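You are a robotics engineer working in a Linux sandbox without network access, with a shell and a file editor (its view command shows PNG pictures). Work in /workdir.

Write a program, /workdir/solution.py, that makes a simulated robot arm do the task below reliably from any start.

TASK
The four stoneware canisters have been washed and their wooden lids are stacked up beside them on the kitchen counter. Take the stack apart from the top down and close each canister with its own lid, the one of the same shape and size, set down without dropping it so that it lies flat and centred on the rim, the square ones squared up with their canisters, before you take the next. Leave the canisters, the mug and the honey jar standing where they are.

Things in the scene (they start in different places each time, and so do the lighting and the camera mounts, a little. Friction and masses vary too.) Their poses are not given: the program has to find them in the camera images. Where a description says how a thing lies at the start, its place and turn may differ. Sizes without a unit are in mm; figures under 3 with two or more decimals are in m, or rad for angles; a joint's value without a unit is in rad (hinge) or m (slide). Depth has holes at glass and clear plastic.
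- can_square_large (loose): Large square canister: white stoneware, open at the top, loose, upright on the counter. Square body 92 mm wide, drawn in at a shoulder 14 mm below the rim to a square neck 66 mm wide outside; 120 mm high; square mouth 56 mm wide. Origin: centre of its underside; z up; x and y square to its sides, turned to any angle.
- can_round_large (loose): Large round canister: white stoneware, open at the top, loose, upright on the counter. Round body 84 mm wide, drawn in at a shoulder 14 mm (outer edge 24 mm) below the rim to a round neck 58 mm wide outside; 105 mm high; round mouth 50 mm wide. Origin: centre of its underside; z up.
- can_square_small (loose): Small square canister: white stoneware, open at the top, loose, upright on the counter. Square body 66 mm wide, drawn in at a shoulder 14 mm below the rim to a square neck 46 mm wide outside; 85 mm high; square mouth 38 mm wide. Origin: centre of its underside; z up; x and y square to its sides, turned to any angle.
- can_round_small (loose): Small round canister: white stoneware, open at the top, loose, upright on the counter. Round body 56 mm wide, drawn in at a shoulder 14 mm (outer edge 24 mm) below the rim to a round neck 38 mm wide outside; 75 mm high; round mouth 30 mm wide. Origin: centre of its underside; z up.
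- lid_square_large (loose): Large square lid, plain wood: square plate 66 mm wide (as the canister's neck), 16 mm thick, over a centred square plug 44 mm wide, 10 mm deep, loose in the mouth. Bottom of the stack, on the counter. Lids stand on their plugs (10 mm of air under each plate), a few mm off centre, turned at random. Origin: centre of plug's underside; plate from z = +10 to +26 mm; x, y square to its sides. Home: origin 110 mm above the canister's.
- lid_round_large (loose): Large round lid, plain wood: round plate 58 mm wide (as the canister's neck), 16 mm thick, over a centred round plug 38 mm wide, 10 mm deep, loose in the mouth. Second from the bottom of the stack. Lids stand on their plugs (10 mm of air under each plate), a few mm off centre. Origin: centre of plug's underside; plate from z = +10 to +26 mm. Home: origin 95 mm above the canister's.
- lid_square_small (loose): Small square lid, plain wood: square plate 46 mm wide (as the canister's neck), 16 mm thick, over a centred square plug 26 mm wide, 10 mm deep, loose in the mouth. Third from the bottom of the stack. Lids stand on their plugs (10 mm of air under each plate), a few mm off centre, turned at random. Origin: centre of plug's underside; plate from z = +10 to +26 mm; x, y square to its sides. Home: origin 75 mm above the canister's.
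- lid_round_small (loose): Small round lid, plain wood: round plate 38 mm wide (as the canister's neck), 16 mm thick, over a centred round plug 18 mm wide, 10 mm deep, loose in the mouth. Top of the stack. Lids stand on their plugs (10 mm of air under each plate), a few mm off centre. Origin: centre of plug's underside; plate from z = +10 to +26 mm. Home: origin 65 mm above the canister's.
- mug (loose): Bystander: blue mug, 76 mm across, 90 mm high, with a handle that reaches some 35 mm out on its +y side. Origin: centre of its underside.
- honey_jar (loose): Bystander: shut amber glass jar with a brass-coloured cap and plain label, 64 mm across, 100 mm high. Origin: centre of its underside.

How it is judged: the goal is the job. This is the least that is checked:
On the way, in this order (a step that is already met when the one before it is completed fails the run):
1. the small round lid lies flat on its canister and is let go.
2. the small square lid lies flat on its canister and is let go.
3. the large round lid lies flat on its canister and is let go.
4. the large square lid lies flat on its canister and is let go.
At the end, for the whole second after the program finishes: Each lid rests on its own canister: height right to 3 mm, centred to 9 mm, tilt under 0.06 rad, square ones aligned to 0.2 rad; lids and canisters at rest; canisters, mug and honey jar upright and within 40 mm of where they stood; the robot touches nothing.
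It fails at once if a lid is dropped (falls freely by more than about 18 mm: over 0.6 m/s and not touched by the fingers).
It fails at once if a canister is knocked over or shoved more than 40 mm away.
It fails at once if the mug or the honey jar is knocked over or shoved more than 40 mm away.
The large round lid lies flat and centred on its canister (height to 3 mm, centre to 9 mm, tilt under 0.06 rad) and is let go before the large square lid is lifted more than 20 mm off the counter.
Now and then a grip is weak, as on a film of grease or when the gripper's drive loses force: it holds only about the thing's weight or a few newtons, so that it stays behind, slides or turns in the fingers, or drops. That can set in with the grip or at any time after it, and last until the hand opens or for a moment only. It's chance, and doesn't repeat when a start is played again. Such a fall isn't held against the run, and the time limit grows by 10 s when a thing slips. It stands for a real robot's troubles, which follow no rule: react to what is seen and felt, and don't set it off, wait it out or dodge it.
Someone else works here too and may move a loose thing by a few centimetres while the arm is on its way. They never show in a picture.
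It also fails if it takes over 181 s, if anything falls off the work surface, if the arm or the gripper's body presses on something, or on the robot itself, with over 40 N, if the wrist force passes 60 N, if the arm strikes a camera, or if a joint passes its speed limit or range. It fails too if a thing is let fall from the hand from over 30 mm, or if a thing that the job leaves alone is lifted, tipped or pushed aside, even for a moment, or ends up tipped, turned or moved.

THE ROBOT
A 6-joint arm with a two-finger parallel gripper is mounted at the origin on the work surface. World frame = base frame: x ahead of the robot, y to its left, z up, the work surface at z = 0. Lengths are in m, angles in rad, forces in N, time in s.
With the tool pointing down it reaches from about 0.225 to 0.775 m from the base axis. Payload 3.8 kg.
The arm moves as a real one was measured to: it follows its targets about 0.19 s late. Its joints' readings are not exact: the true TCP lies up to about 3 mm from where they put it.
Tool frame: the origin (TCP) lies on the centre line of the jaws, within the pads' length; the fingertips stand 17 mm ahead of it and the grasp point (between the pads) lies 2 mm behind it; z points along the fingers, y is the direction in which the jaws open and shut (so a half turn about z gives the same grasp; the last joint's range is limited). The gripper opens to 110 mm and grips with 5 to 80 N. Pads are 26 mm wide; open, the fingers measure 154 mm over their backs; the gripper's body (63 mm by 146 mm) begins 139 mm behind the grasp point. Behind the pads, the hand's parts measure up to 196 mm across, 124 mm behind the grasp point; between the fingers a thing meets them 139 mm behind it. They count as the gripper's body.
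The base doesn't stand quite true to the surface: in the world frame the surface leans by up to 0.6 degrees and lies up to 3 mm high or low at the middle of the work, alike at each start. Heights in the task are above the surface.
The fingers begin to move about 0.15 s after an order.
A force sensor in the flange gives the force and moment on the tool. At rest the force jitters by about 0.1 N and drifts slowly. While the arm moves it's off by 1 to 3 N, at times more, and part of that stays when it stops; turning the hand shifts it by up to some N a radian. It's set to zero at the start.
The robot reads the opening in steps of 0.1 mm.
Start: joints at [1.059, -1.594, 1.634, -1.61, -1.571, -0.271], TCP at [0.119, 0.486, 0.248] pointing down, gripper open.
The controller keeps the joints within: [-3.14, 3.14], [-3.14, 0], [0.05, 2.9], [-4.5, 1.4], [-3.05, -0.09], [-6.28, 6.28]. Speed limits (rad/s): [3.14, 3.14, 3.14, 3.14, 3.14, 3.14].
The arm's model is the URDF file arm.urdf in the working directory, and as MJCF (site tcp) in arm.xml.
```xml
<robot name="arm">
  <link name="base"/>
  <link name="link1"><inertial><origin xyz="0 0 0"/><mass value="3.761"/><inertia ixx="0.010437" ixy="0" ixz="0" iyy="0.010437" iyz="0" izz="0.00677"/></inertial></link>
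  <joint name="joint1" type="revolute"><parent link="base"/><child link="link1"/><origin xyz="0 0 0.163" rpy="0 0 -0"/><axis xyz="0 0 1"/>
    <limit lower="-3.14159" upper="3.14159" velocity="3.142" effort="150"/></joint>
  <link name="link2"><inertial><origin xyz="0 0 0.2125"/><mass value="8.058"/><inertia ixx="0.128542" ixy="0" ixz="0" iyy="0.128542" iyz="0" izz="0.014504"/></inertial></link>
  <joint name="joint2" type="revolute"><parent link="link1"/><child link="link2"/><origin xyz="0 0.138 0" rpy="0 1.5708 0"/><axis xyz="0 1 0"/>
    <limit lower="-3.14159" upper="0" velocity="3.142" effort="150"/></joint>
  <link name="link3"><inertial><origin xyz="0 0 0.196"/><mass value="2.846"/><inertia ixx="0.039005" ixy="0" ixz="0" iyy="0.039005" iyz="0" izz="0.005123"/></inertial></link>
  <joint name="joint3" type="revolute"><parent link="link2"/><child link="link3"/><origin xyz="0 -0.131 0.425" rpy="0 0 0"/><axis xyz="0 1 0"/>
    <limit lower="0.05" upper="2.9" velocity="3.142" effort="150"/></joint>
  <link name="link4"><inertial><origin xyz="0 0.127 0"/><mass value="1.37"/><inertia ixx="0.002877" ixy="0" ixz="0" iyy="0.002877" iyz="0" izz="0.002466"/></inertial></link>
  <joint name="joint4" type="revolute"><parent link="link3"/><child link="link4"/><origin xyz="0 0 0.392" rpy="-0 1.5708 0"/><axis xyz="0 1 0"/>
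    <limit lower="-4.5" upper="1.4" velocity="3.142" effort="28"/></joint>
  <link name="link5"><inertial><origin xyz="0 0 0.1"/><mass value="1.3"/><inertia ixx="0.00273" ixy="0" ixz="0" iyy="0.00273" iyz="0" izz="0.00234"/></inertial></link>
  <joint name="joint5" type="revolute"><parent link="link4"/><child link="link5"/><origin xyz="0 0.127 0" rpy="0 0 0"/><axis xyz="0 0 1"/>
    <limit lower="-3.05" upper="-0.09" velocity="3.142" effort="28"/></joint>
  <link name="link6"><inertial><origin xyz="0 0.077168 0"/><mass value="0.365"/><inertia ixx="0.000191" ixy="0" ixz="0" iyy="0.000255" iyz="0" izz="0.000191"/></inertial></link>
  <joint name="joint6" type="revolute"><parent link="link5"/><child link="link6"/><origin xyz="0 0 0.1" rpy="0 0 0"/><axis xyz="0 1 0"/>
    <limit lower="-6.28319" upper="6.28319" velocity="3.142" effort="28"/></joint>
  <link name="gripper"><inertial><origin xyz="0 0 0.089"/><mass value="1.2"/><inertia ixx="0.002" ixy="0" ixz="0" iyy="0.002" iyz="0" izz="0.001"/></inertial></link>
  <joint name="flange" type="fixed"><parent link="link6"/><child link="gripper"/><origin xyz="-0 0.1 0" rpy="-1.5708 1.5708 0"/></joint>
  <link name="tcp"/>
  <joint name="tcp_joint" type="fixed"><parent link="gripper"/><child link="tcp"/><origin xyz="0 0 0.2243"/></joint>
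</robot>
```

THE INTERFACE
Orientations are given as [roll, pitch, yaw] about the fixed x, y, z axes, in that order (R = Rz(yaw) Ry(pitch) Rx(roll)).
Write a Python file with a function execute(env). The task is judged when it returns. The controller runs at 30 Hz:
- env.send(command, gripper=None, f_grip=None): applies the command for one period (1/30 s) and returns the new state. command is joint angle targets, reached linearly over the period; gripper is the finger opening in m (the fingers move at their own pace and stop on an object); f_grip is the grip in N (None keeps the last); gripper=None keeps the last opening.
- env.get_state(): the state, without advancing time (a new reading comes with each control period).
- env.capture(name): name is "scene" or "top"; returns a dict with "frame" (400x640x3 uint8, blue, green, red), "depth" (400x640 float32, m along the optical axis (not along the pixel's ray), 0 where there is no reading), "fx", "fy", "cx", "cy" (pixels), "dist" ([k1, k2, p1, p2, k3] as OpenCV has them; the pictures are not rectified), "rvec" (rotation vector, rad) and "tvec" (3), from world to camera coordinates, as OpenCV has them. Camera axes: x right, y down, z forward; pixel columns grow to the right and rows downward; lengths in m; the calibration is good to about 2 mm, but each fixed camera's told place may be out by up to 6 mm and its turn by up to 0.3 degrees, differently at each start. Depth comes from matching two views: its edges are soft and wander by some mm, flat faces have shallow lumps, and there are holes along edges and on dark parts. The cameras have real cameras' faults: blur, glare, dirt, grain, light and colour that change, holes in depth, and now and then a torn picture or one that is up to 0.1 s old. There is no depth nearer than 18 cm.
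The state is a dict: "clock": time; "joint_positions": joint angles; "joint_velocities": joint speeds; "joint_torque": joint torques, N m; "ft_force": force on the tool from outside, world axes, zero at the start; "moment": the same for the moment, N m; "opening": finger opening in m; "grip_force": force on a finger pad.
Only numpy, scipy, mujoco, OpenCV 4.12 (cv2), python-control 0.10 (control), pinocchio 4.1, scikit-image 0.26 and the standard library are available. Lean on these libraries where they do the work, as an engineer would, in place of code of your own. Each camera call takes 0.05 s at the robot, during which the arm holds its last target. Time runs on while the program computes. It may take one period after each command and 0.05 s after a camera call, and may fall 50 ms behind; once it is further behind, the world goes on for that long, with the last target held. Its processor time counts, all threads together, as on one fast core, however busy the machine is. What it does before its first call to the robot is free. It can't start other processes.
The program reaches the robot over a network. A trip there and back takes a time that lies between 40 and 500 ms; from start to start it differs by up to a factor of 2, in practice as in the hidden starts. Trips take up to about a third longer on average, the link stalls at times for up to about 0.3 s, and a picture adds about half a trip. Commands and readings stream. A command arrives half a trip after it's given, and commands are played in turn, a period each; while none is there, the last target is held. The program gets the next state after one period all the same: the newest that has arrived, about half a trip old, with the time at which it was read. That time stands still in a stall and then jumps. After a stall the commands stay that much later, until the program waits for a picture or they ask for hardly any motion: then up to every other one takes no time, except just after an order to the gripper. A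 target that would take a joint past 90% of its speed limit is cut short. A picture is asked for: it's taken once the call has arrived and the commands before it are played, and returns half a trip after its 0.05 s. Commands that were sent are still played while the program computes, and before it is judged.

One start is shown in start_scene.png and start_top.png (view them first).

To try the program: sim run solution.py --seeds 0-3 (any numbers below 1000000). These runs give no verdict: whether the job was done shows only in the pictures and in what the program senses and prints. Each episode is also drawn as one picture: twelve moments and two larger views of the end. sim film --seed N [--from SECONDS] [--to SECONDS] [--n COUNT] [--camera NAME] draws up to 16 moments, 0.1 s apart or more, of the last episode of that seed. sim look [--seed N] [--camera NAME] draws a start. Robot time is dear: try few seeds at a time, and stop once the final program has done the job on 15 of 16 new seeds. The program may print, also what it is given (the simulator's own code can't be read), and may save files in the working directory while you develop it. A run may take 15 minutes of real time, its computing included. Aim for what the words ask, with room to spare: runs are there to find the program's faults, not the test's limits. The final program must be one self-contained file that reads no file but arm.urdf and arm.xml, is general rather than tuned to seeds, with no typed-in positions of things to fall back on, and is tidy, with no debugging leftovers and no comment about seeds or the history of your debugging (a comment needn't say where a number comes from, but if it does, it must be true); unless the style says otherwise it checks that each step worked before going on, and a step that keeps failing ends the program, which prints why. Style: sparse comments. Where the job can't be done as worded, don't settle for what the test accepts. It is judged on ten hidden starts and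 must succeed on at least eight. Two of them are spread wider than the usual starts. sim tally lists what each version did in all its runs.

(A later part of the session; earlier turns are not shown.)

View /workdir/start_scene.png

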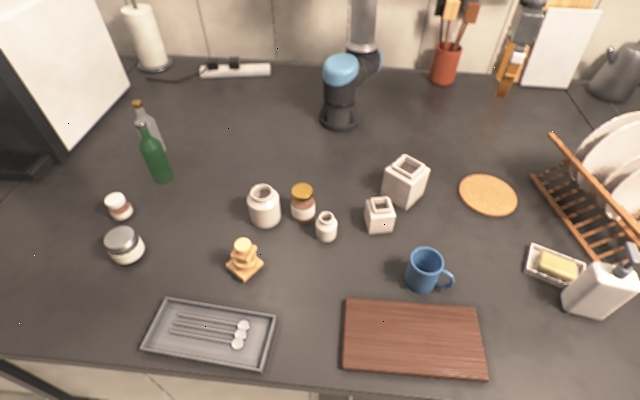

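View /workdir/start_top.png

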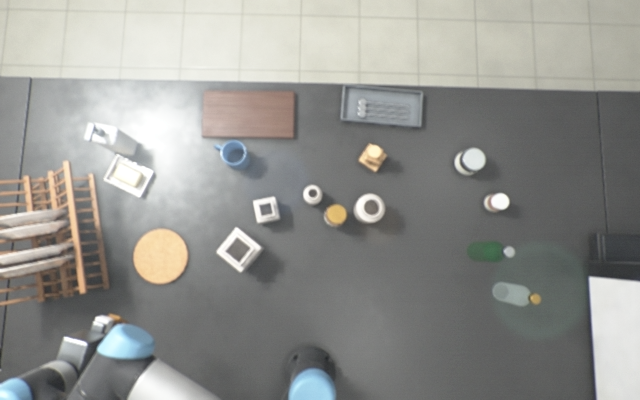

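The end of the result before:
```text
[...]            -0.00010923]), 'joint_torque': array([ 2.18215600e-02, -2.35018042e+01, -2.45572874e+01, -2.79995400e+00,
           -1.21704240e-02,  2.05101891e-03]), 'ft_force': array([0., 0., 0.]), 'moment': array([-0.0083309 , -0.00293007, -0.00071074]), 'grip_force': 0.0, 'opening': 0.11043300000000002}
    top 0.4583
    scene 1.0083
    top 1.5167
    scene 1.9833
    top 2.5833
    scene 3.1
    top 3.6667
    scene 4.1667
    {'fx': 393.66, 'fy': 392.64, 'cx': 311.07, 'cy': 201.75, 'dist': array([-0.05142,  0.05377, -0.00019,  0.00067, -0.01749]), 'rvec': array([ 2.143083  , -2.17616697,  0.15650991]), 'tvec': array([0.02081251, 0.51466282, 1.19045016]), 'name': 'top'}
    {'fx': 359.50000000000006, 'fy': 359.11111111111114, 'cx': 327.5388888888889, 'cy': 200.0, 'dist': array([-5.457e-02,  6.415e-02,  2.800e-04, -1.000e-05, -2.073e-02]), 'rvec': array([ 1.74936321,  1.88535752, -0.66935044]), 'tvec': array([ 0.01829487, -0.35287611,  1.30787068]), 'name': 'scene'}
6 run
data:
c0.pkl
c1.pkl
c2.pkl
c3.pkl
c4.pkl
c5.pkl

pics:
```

```bash
cd /workdir; cat > v1.py <<'E'
import numpy as np, pickle, cv2
def cloud(c):
    K=np.array([[c['fx'],0,c['cx']],[0,c['fy'],c['cy']],[0,0,1]])
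    u,v=np.meshgrid(np.arange(640),np.arange(400))
    n=cv2.undistortPoints(np.stack([u,v],-1).reshape(-1,1,2).astype(np.float32),K,np.array(c['dist'])).reshape(400,640,2)
    R=cv2.Rodrigues(np.array(c['rvec']))[0]
    P=np.dstack([n,np.ones((400,640))])*c['depth'][...,None]
    return (P-c['tvec'])@R
if __name__=='__main__':
  rows=[]
  for k in range(6):
    d=pickle.load(open(f'data/c{k}.pkl','rb'))
    rows.append(np.hstack([d[0]['frame'],d[1]['frame']]))
    print([(-cv2.Rodrigues(c['rvec'])[0].T@c['tvec']).round(3) for c in d[:2]])
  cv2.imwrite('a.png',np.vstack(rows[:3]));cv2.imwrite('a2.png',np.vstack(rows[3:]))
  d=pickle.load(open(f'data/c0.pkl','rb'))
  rows=[]
  for c,sl in((d[0],np.s_[110:290,190:430]),(d[1],np.s_[130:310,210:450])):
    P=cloud(c); z=cv2.applyColorMap(np.clip((P[...,2]+.01)/.14*255,0,255).astype(np.uint8),cv2.COLORMAP_TURBO); z[c['depth']==0]=0
    rows.append(cv2.resize(np.hstack([c['frame'][sl],z[sl]]),None,fx=4,fy=4,interpolation=cv2.INTER_NEAREST))
  cv2.imwrite('b.png',np.vstack(rows))
E
python v1.py
```

View /workdir/a.png

View /workdir/a2.png

View /workdir/b.png

```text
[array([0.369, 0.019, 1.262]), array([1.123, 0.047, 0.775])]
[array([0.356, 0.036, 1.262]), array([1.124, 0.062, 0.774])]
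[array([0.345, 0.019, 1.256]), array([1.107, 0.035, 0.75 ])]
[array([0.362, 0.008, 1.235]), array([1.105, 0.056, 0.788])]
[array([0.346, 0.006, 1.259]), array([1.121, 0.072, 0.775])]
[array([0.355, 0.031, 1.247]), array([1.111, 0.044, 0.774])]
```

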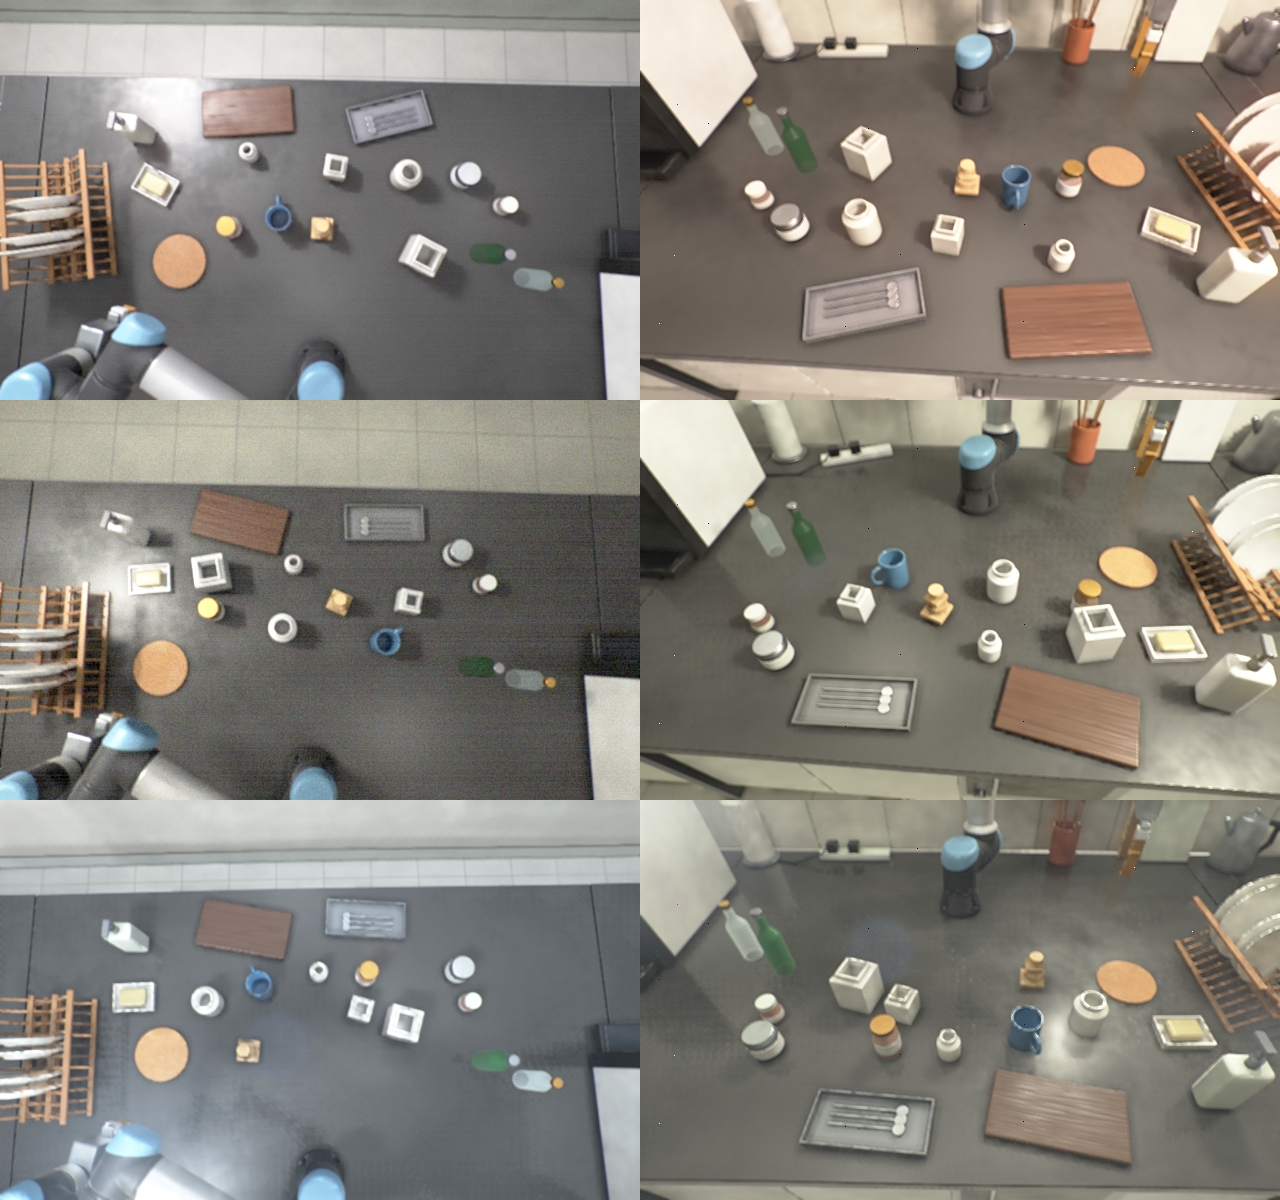

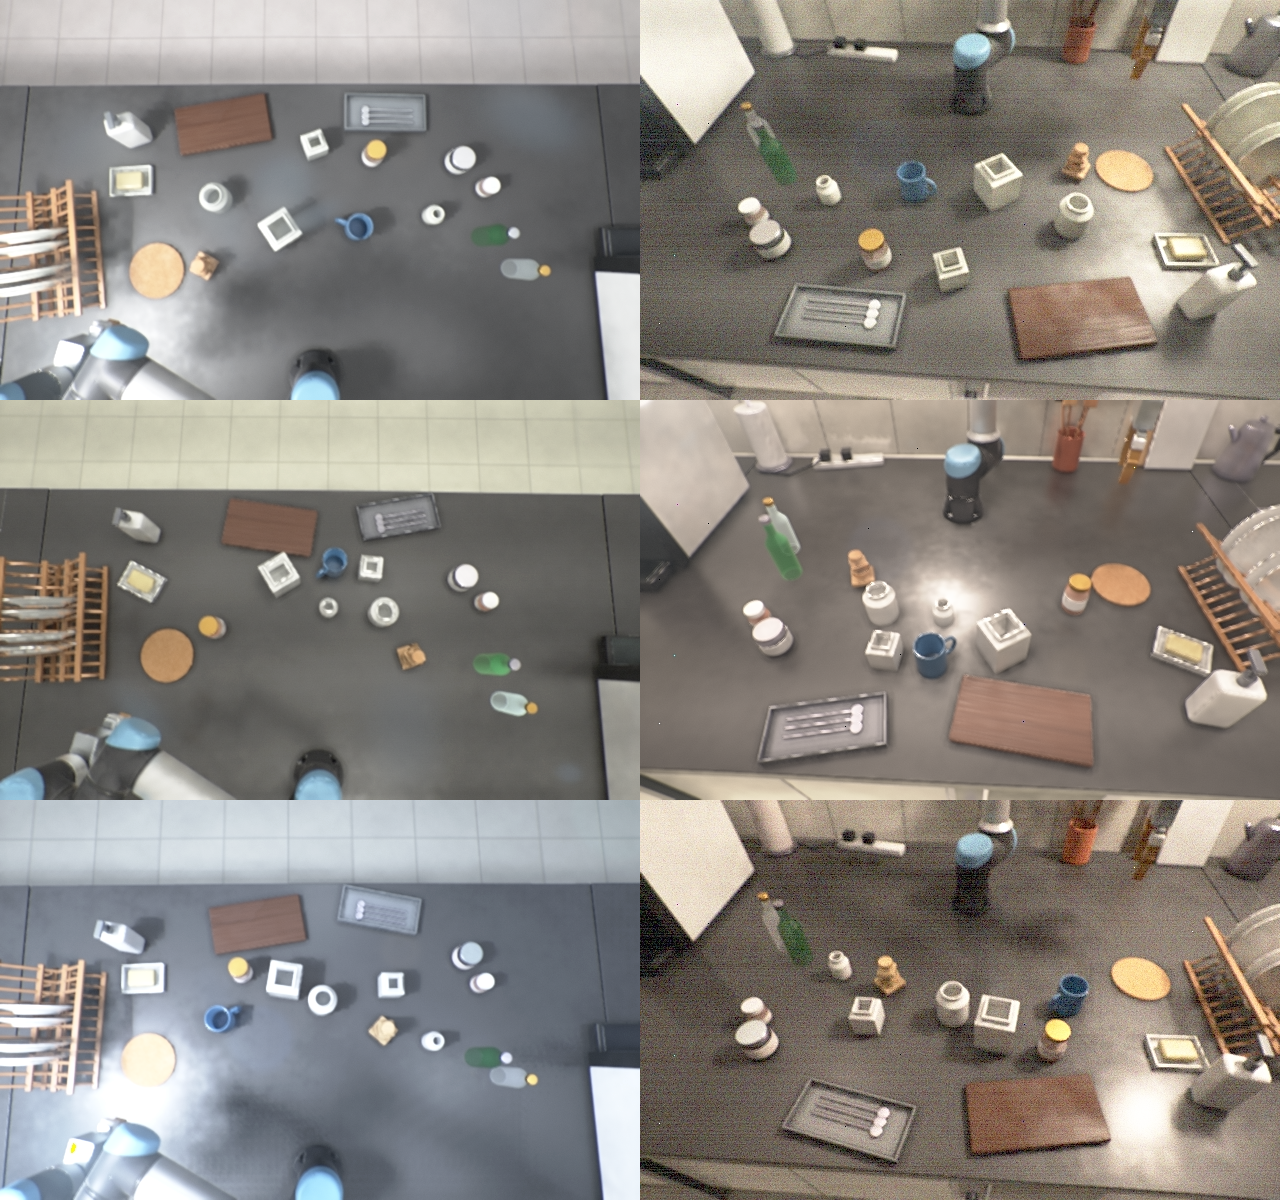

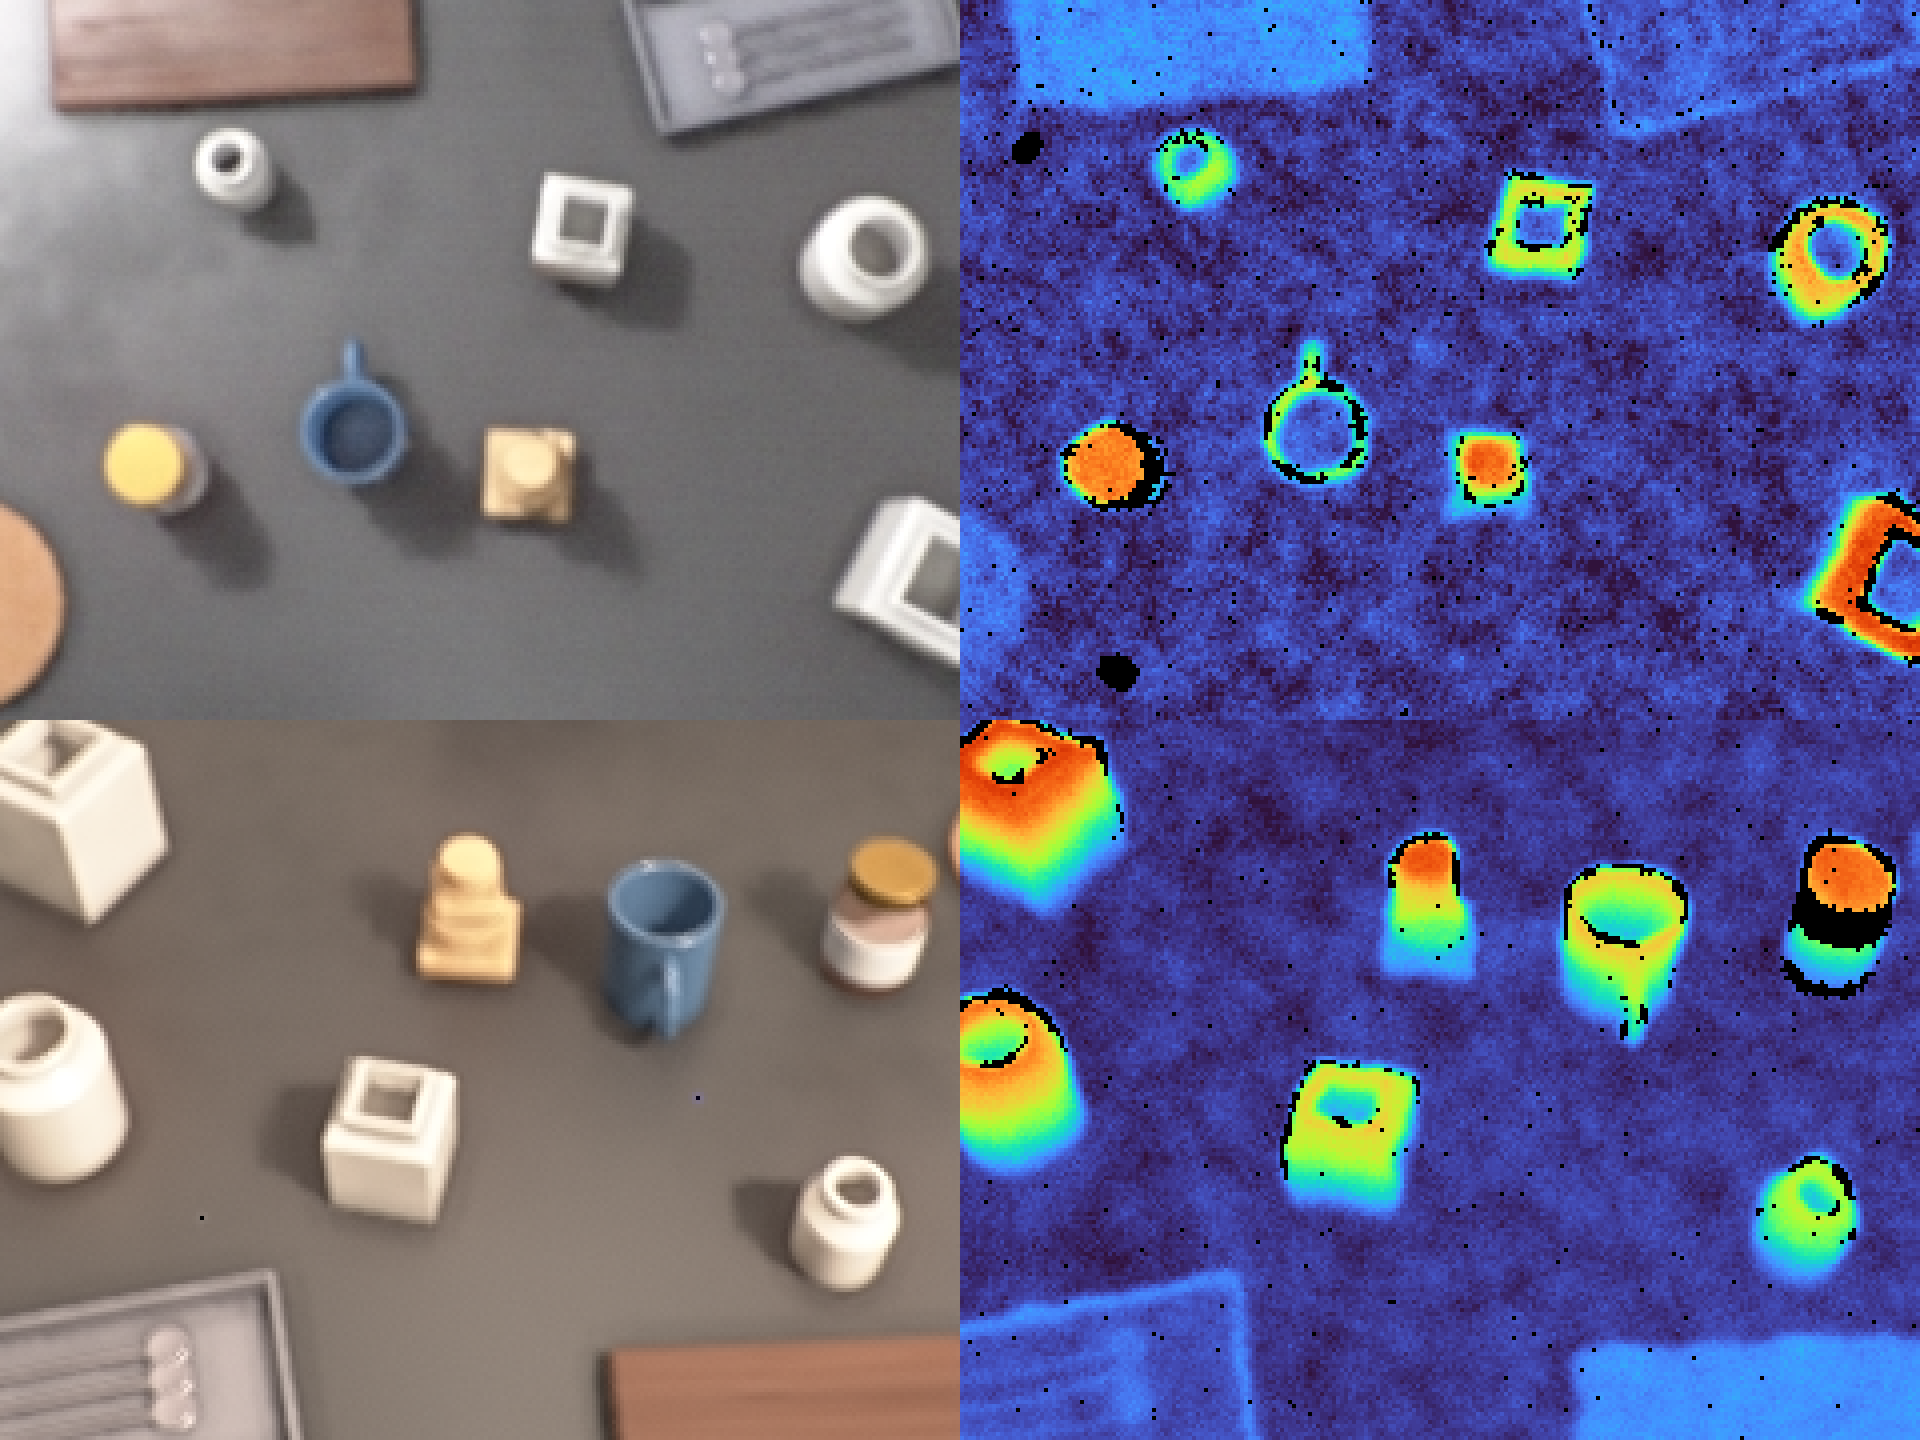

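```bash
cd /workdir; cat > cap2.py <<'E'
import numpy as np, pickle, os, mujoco
from scipy.spatial.transform import Rotation as Rot
m=mujoco.MjModel.from_xml_path('arm.xml'); d=mujoco.MjData(m)
def fk(q):
    d.qpos[:]=q; mujoco.mj_kinematics(m,d); return d.site_xpos[0].copy(), d.site_xmat[0].reshape(3,3).copy()
def ik(p,R,q):
    q=q.copy(); J=np.zeros((6,6))
    for _ in range(20):
        a,B=fk(q); e=np.r_[p-a,Rot.from_matrix(R@B.T).as_rotvec()]
        if abs(e).max()<1e-6: break
        mujoco.mj_comPos(m,d); mujoco.mj_jacSite(m,d,J[:3],J[3:],0); q+=np.clip(np.linalg.solve(J,e),-.3,.3)
    return q
def execute(env):
    q=env.get_state()['joint_positions'].copy(); out=[]; log=[]
    print(Rot.from_matrix(fk(q)[1]).as_euler('xyz'))
    def snap(tag):
        for n in('top','scene'):
            c=env.capture(n); c['name']=n; c['s']=env.get_state(); c['tag']=tag; c['tcp']=fk(c['s']['joint_positions']); out.append(c)
    snap('start')
    for p,yaw,pitch,g in [((.45,.2,.2),0,0,.11),((.45,.2,.2),0,0,0.),((.45,0,.2),0,0,.06),((.45,-.2,.2),0,0,0.),((.45,-.2,.2),-1.57,0,0.),((.5,-.2,.2),0,-.7,0.),((.5,0,.2),0,-.7,0.),((.5,0,.2),0,-.7,.06),((.5,.2,.2),0,-.7,0.06)]:
        R=(Rot.from_euler('y',pitch)*Rot.from_euler('xyz',[np.pi,0,yaw])).as_matrix()
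        q1=ik(np.array(p),R,q); n=int(max(abs(q1-q).max()*45,25))
        for i in range(n+20):
            t=min(1,(i+1)/n); t=t*t*(3-2*t); c=q+(q1-q)*t; log.append((c,env.send(c,gripper=g)))
        q=q1; snap((p,yaw,pitch,g)); print(q.round(2),out[-1]['tcp'][0].round(4),out[-1]['s']['ft_force'].round(2),out[-1]['s']['opening'])
    pickle.dump((out,log),open(f'data/h{len(os.listdir("data"))}.pkl','wb'))
E
sim run cap2.py --seeds 0; ls data
python - <<'E'
import pickle,cv2,numpy as np
o,log=pickle.load(open('/workdir/data/h6.pkl','rb'))
T=[]
for c in o[2:]:
    K=np.array([[c['fx'],0,c['cx']],[0,c['fy'],c['cy']],[0,0,1]])
    uv=cv2.projectPoints(c['tcp'][0][None],c['rvec'],c['tvec'],K,c['dist'])[0].ravel()
    im=cv2.resize(cv2.getRectSubPix(c['frame'],(130,130),(uv[0],uv[1]-20)),(390,390),interpolation=cv2.INTER_CUBIC)
    cv2.circle(im,(195,255),2,(0,0,255),-1); T.append(im)
T+= [T[0]*0]*2
cv2.imwrite('/workdir/a.png',np.vstack([np.hstack(T[i*4:i*4+4]) for i in range(5)]))
E
```

View /workdir/a.png

```text
seed 0: ran (29.35 s, 0.07 s of it while the program computed)
  peaks (forces smoothed over 0.04 s; joint_speed as a share of its limit): {'wrist_N': 1.71, 'joint_speed': 0.32}
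  printed:
    [ 3.14158189e+00 -3.92060808e-05 -1.81156433e+00]
    [ 0.14 -1.6   1.76 -1.73 -1.57 -3.  ] [0.45 0.2  0.2 ] [-9.87 -7.94 -0.05] 0.11004000000000001
    [ 0.14 -1.6   1.76 -1.73 -1.57 -3.  ] [0.45 0.2  0.2 ] [-9.84 -7.96 -0.08] 0.000393
    [-0.3  -1.71  1.86 -1.72 -1.57 -3.44] [0.45 0.   0.2 ] [-9.02 -8.1   0.49] 0.059998
    [-0.69 -1.6   1.76 -1.73 -1.57 -3.84] [ 0.45 -0.2   0.2 ] [-9.56 -7.05 -0.3 ] 0.000393
    [-0.69 -1.6   1.76 -1.73 -1.57 -2.27] [ 0.45 -0.2   0.2 ] [-1.97  1.56 -0.51] 0.000393
    [-0.99 -1.86  2.29 -2.44 -1.   -4.  ] [ 0.5 -0.2  0.2] [-7.01 -7.5  -5.03] 0.000393
    [-0.48 -2.01  2.43 -2.63 -1.27 -3.52] [0.5 0.  0.2] [-7.02 -7.49 -5.39] 0.000393
    [-0.48 -2.01  2.43 -2.63 -1.27 -3.52] [ 0.5 -0.   0.2] [-6.94 -7.78 -5.24] 0.059998
    [ 0.21 -1.79  2.3  -2.78 -1.71 -2.98] [0.5 0.2 0.2] [-6.88 -7.66 -5.32] 0.059998
seed 0 drawn, picture: /workdir/pics/film_7_0.png
1 run
c0.pkl
c1.pkl
c2.pkl
c3.pkl
c4.pkl
c5.pkl
h6.pkl
```

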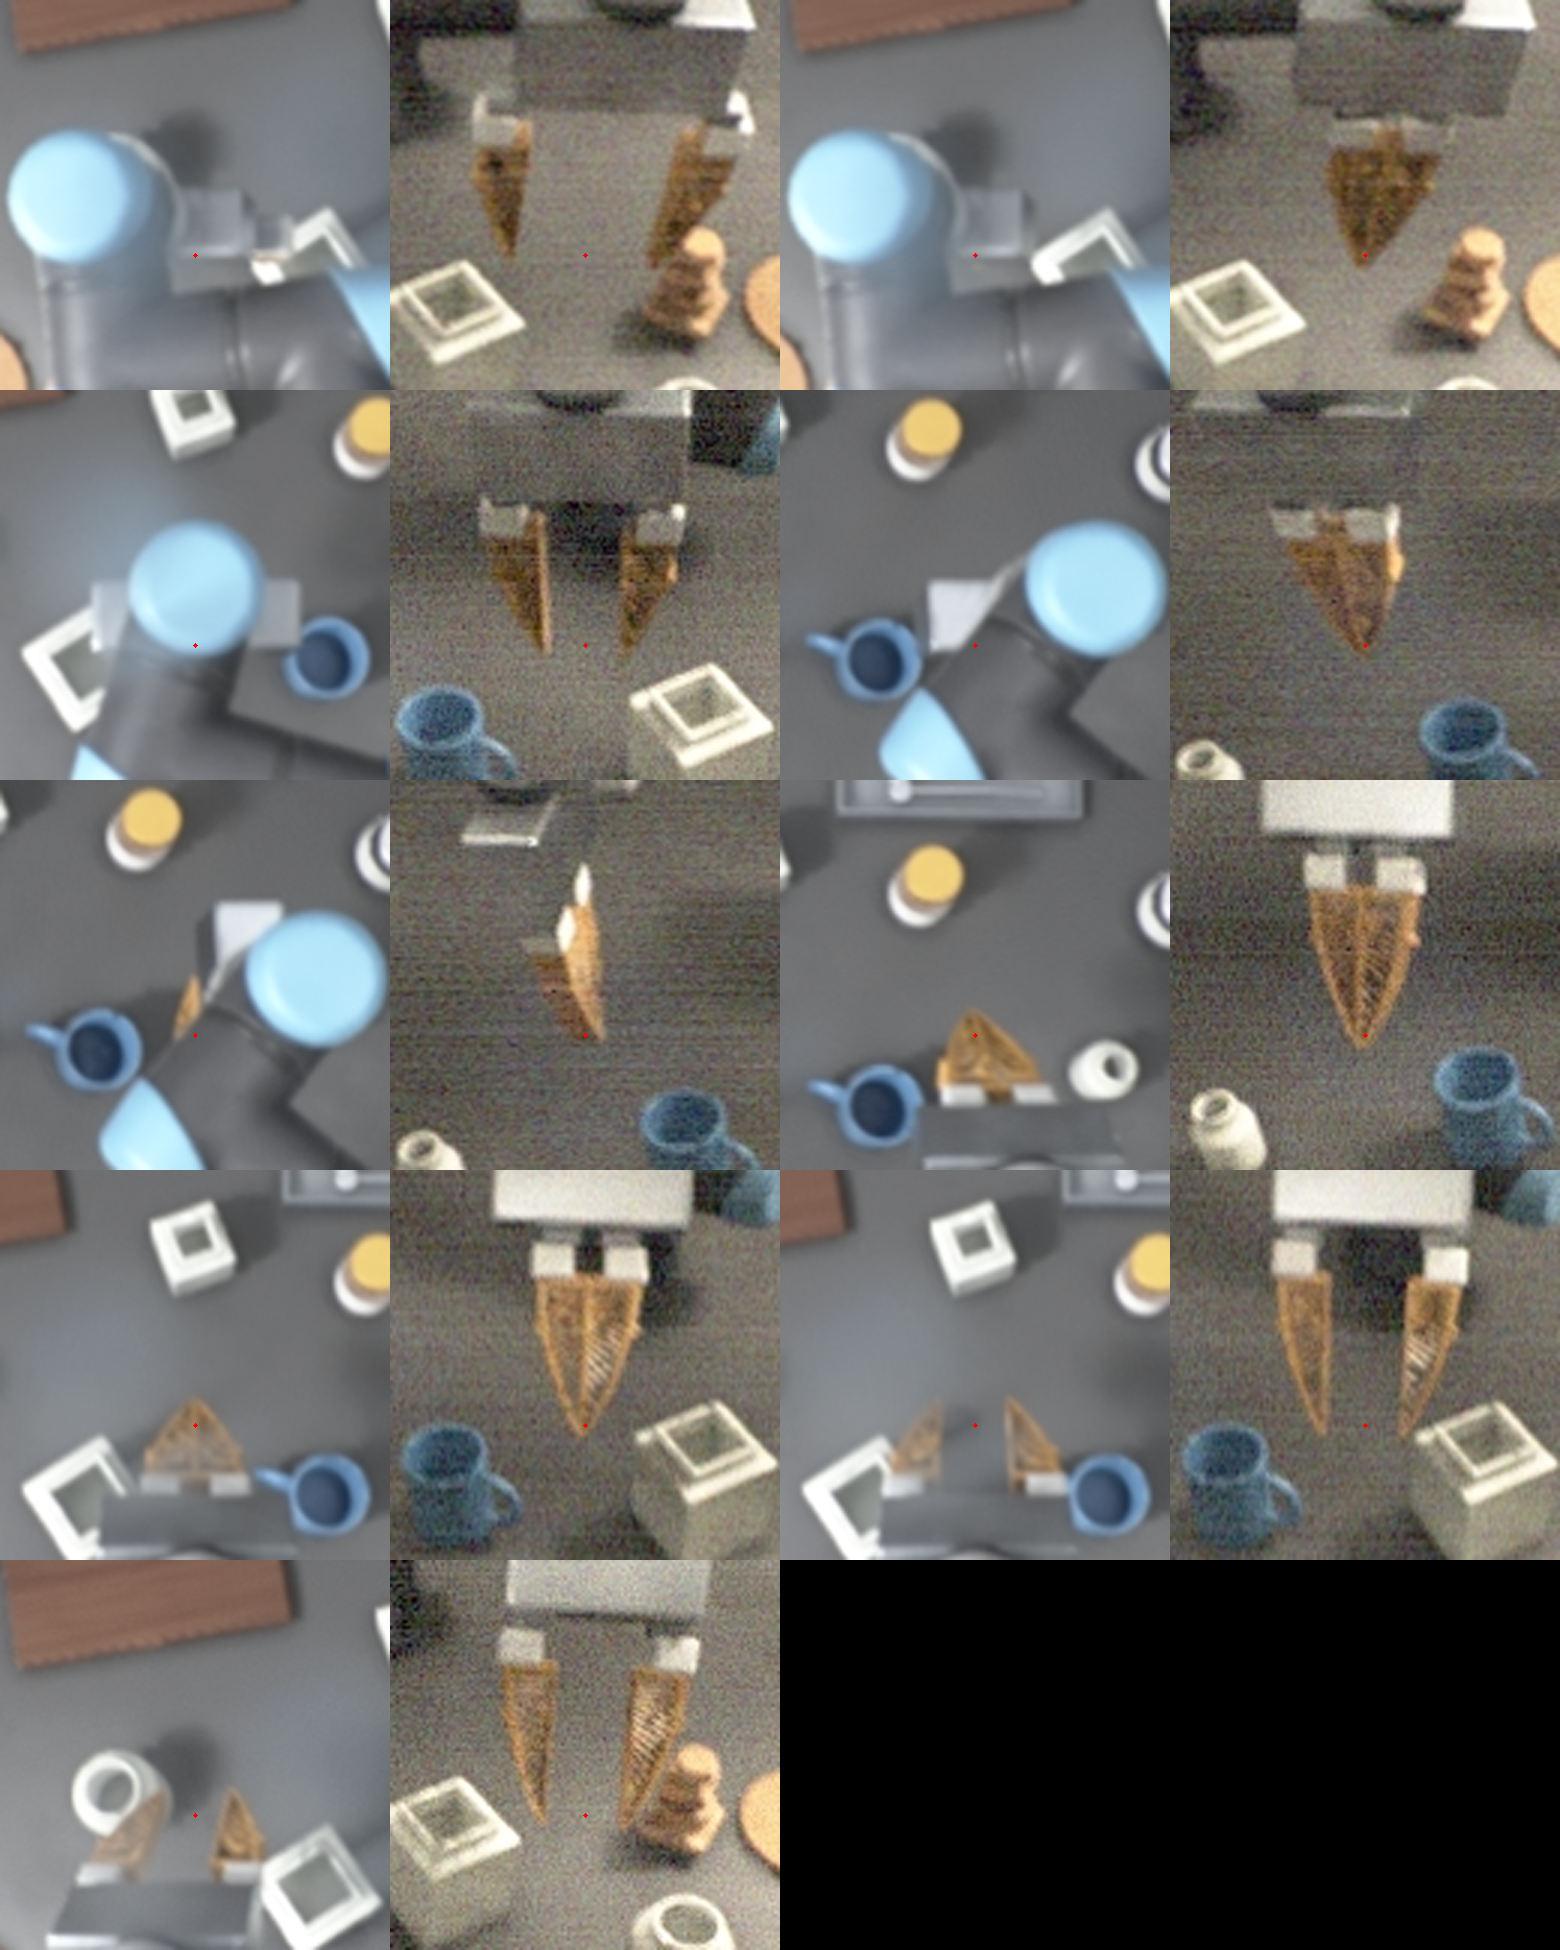

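```bash
cd /workdir; python - <<'E'
import pickle,cv2,numpy as np
from v1 import cloud
np.set_printoptions(precision=4,suppress=True,linewidth=150)
o,log=pickle.load(open('/workdir/data/h6.pkl','rb'))
print(o[0]['rvec'],o[0]['tvec'])
for k in range(6):
    d=pickle.load(open(f'data/c{k}.pkl','rb')); print(k,d[0]['rvec'])
    for c in d[:4]:
        P=cloud(c)[c['depth']>0]; P=P[(P[:,0]>.15)&(P[:,0]<.7)&(abs(P[:,1])<.45)&(abs(P[:,2])<.02)]
        A=np.c_[P[:,0]-.45,P[:,1],np.ones(len(P))]; w=np.ones(len(P),bool)
        for t in(.01,.006,.006,.006):
            x=np.linalg.lstsq(A[w],P[w,2],rcond=None)[0]; r=P[:,2]-A@x; w=abs(r)<t
        print('  ',c['name'],x,r[w].std())
    a,b=d[0]['depth'],d[2]['depth']; m=(a>0)&(b>0); print('   frame diff',np.median(abs(a-b)[m])*1.48/1.41)
for c,s in log[60:130:3]: print(s['clock'],c[5],s['joint_positions'][5],s['ft_force'],s['opening'],s['grip_force'])
cv2.imwrite('a.png',np.vstack([np.hstack([o[0]['frame'],o[1]['frame']]),np.hstack([o[14]['frame'],o[15]['frame']])]))
E
```

View /workdir/a.png

View /workdir/pics/film_7_0.png

```text
[ 2.1423 -2.1584  0.1441] [0.0136 0.5259 1.1747]
0 [ 2.183  -2.134   0.1057]
   top [-0.0002  0.0004 -0.0021] 0.002885908879757862
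   scene [ 0.0017  0.0026 -0.003 ] 0.00221966072299961
   top [-0.0002  0.0006 -0.0022] 0.0028830125613004912
   scene [ 0.0017  0.0029 -0.0029] 0.0022267434430433162
   frame diff 0.0037062136
1 [ 2.1758 -2.1412  0.1741]
   top [ 0.0038  0.0054 -0.002 ] 0.0028843505332147613
   scene [ 0.0011  0.0099 -0.0022] 0.0022124707597690786
   top [ 0.0043  0.0056 -0.0018] 0.002891582850900311
   scene [ 0.0006  0.0096 -0.002 ] 0.0022191740336310875
   frame diff 0.0038098816
2 [ 2.1214 -2.1655  0.1481]
   top [-0.0009  0.0089 -0.0066] 0.0028905556887333754
   scene [ 0.0014  0.007  -0.0038] 0.00214848344340197
   top [-0.0007  0.009  -0.0066] 0.002901729550055279
   scene [ 0.0018  0.0069 -0.0038] 0.0021190299387282385
   frame diff 0.0038180775
3 [ 2.1423 -2.1584  0.1441]
   top [ 0.0013  0.0053 -0.0031] 0.0028333763819464613
   scene [-0.0047  0.0088  0.0093] 0.00219588975936112
   top [ 0.0002  0.0062 -0.0031] 0.0028463870781259017
   scene [-0.0047  0.0085  0.0093] 0.0021978273300675153
   frame diff 0.003725796
4 [ 2.148  -2.1253  0.1371]
   top [-0.0023  0.0035 -0.0043] 0.0028774635979281395
   scene [-0.0024  0.005   0.0014] 0.0022451258153914967
   top [-0.0019  0.0035 -0.0042] 0.0028976909790824294
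   scene [-0.0019  0.005   0.0014] 0.002224378875216157
   frame diff 0.0038454179
5 [ 2.1431 -2.1762  0.1565]
   top [ 0.0001  0.005  -0.0037] 0.002859272633014604
   scene [-0.002   0.0024 -0.0011] 0.002153646935823834
   top [-0.0005  0.0048 -0.0039] 0.0028326491549604637
   scene [-0.0014  0.0027 -0.0012] 0.002141443598899388
   frame diff 0.003767276
2.675 -1.635158369927919 -1.200012 [-5.0008  0.5002 -0.4708] 0.11004000000000001 0.0
2.7583 -1.735685627501302 -1.2803280000000001 [-4.509   0.6164 -1.1054] 0.11004000000000001 0.0
2.8833 -1.8357262012026248 -1.403028 [-5.5882 -1.0942 -0.0841] 0.11004000000000001 0.0
2.9667 -1.9347934071598254 -1.4858280000000001 [-6.1399 -0.1464 -0.0156] 0.11004000000000001 0.0
3.075 -2.032400561500846 -1.594236 [-6.8018 -0.5888 -0.0171] 0.11004000000000001 0.0
3.1833 -2.1280609803536237 -1.702896 [-7.4061 -2.3438 -0.6395] 0.11004000000000001 0.0
3.275 -2.2212879798460996 -1.794504 [-7.636  -1.5436  0.2804] 0.11004000000000001 0.0
3.375 -2.311594876106212 -1.893732 [-7.987  -2.4585 -0.4389] 0.11004000000000001 0.0
3.45 -2.3984949852619013 -1.96734 [-8.453  -2.3618  0.8541] 0.11004000000000001 0.0
3.5833 -2.4815016234411065 -2.095788 [-8.0722 -3.3561 -0.2041] 0.11004000000000001 0.0
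3.675 -2.5601281067717676 -2.181816 [-9.3646 -3.1509 -0.4481] 0.11004000000000001 0.0
3.7833 -2.6338877513818235 -2.280552 [-8.7359 -4.3778  0.1832] 0.11004000000000001 0.0
3.875 -2.7022938733992143 -2.3611560000000003 [-8.4476 -4.0836 -0.4165] 0.11004000000000001 0.0
3.9833 -2.764859788951879 -2.452284 [-9.6169 -4.4075  0.5548] 0.11004000000000001 0.0
4.0583 -2.8210988141677573 -2.512584 [-9.144  -4.9037  0.564 ] 0.11004000000000001 0.0
4.1833 -2.870524265174789 -2.607216 [-9.4153 -6.3638 -0.7359] 0.11004000000000001 0.0
4.2833 -2.9126494581009132 -2.6771160000000003 [-9.5137 -5.964  -0.8402] 0.11004000000000001 0.0
4.3833 -2.94698770907407 -2.741352 [-10.4486  -6.3425  -0.6597] 0.11004000000000001 0.0
4.45 -2.9730523342221984 -2.7807720000000002 [-8.9952 -6.594  -0.8312] 0.11004000000000001 0.0
4.5833 -2.990356649673238 -2.850756 [-9.2659 -7.0575 -0.2023] 0.11004000000000001 0.0
4.6833 -2.998413971555128 -2.895036 [-9.8607 -8.0489  0.3148] 0.11004000000000001 0.0
4.7667 -2.998960739855838 -2.926068 [-10.0349  -7.9408  -0.5078] 0.11004000000000001 0.0
4.8667 -2.998960739855838 -2.955984 [-9.8175 -8.1378 -0.3079] 0.11004000000000001 0.0
4.975 -2.998960739855838 -2.9787600000000003 [-9.9177 -8.0068 -1.1048] 0.11004000000000001 0.0
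```

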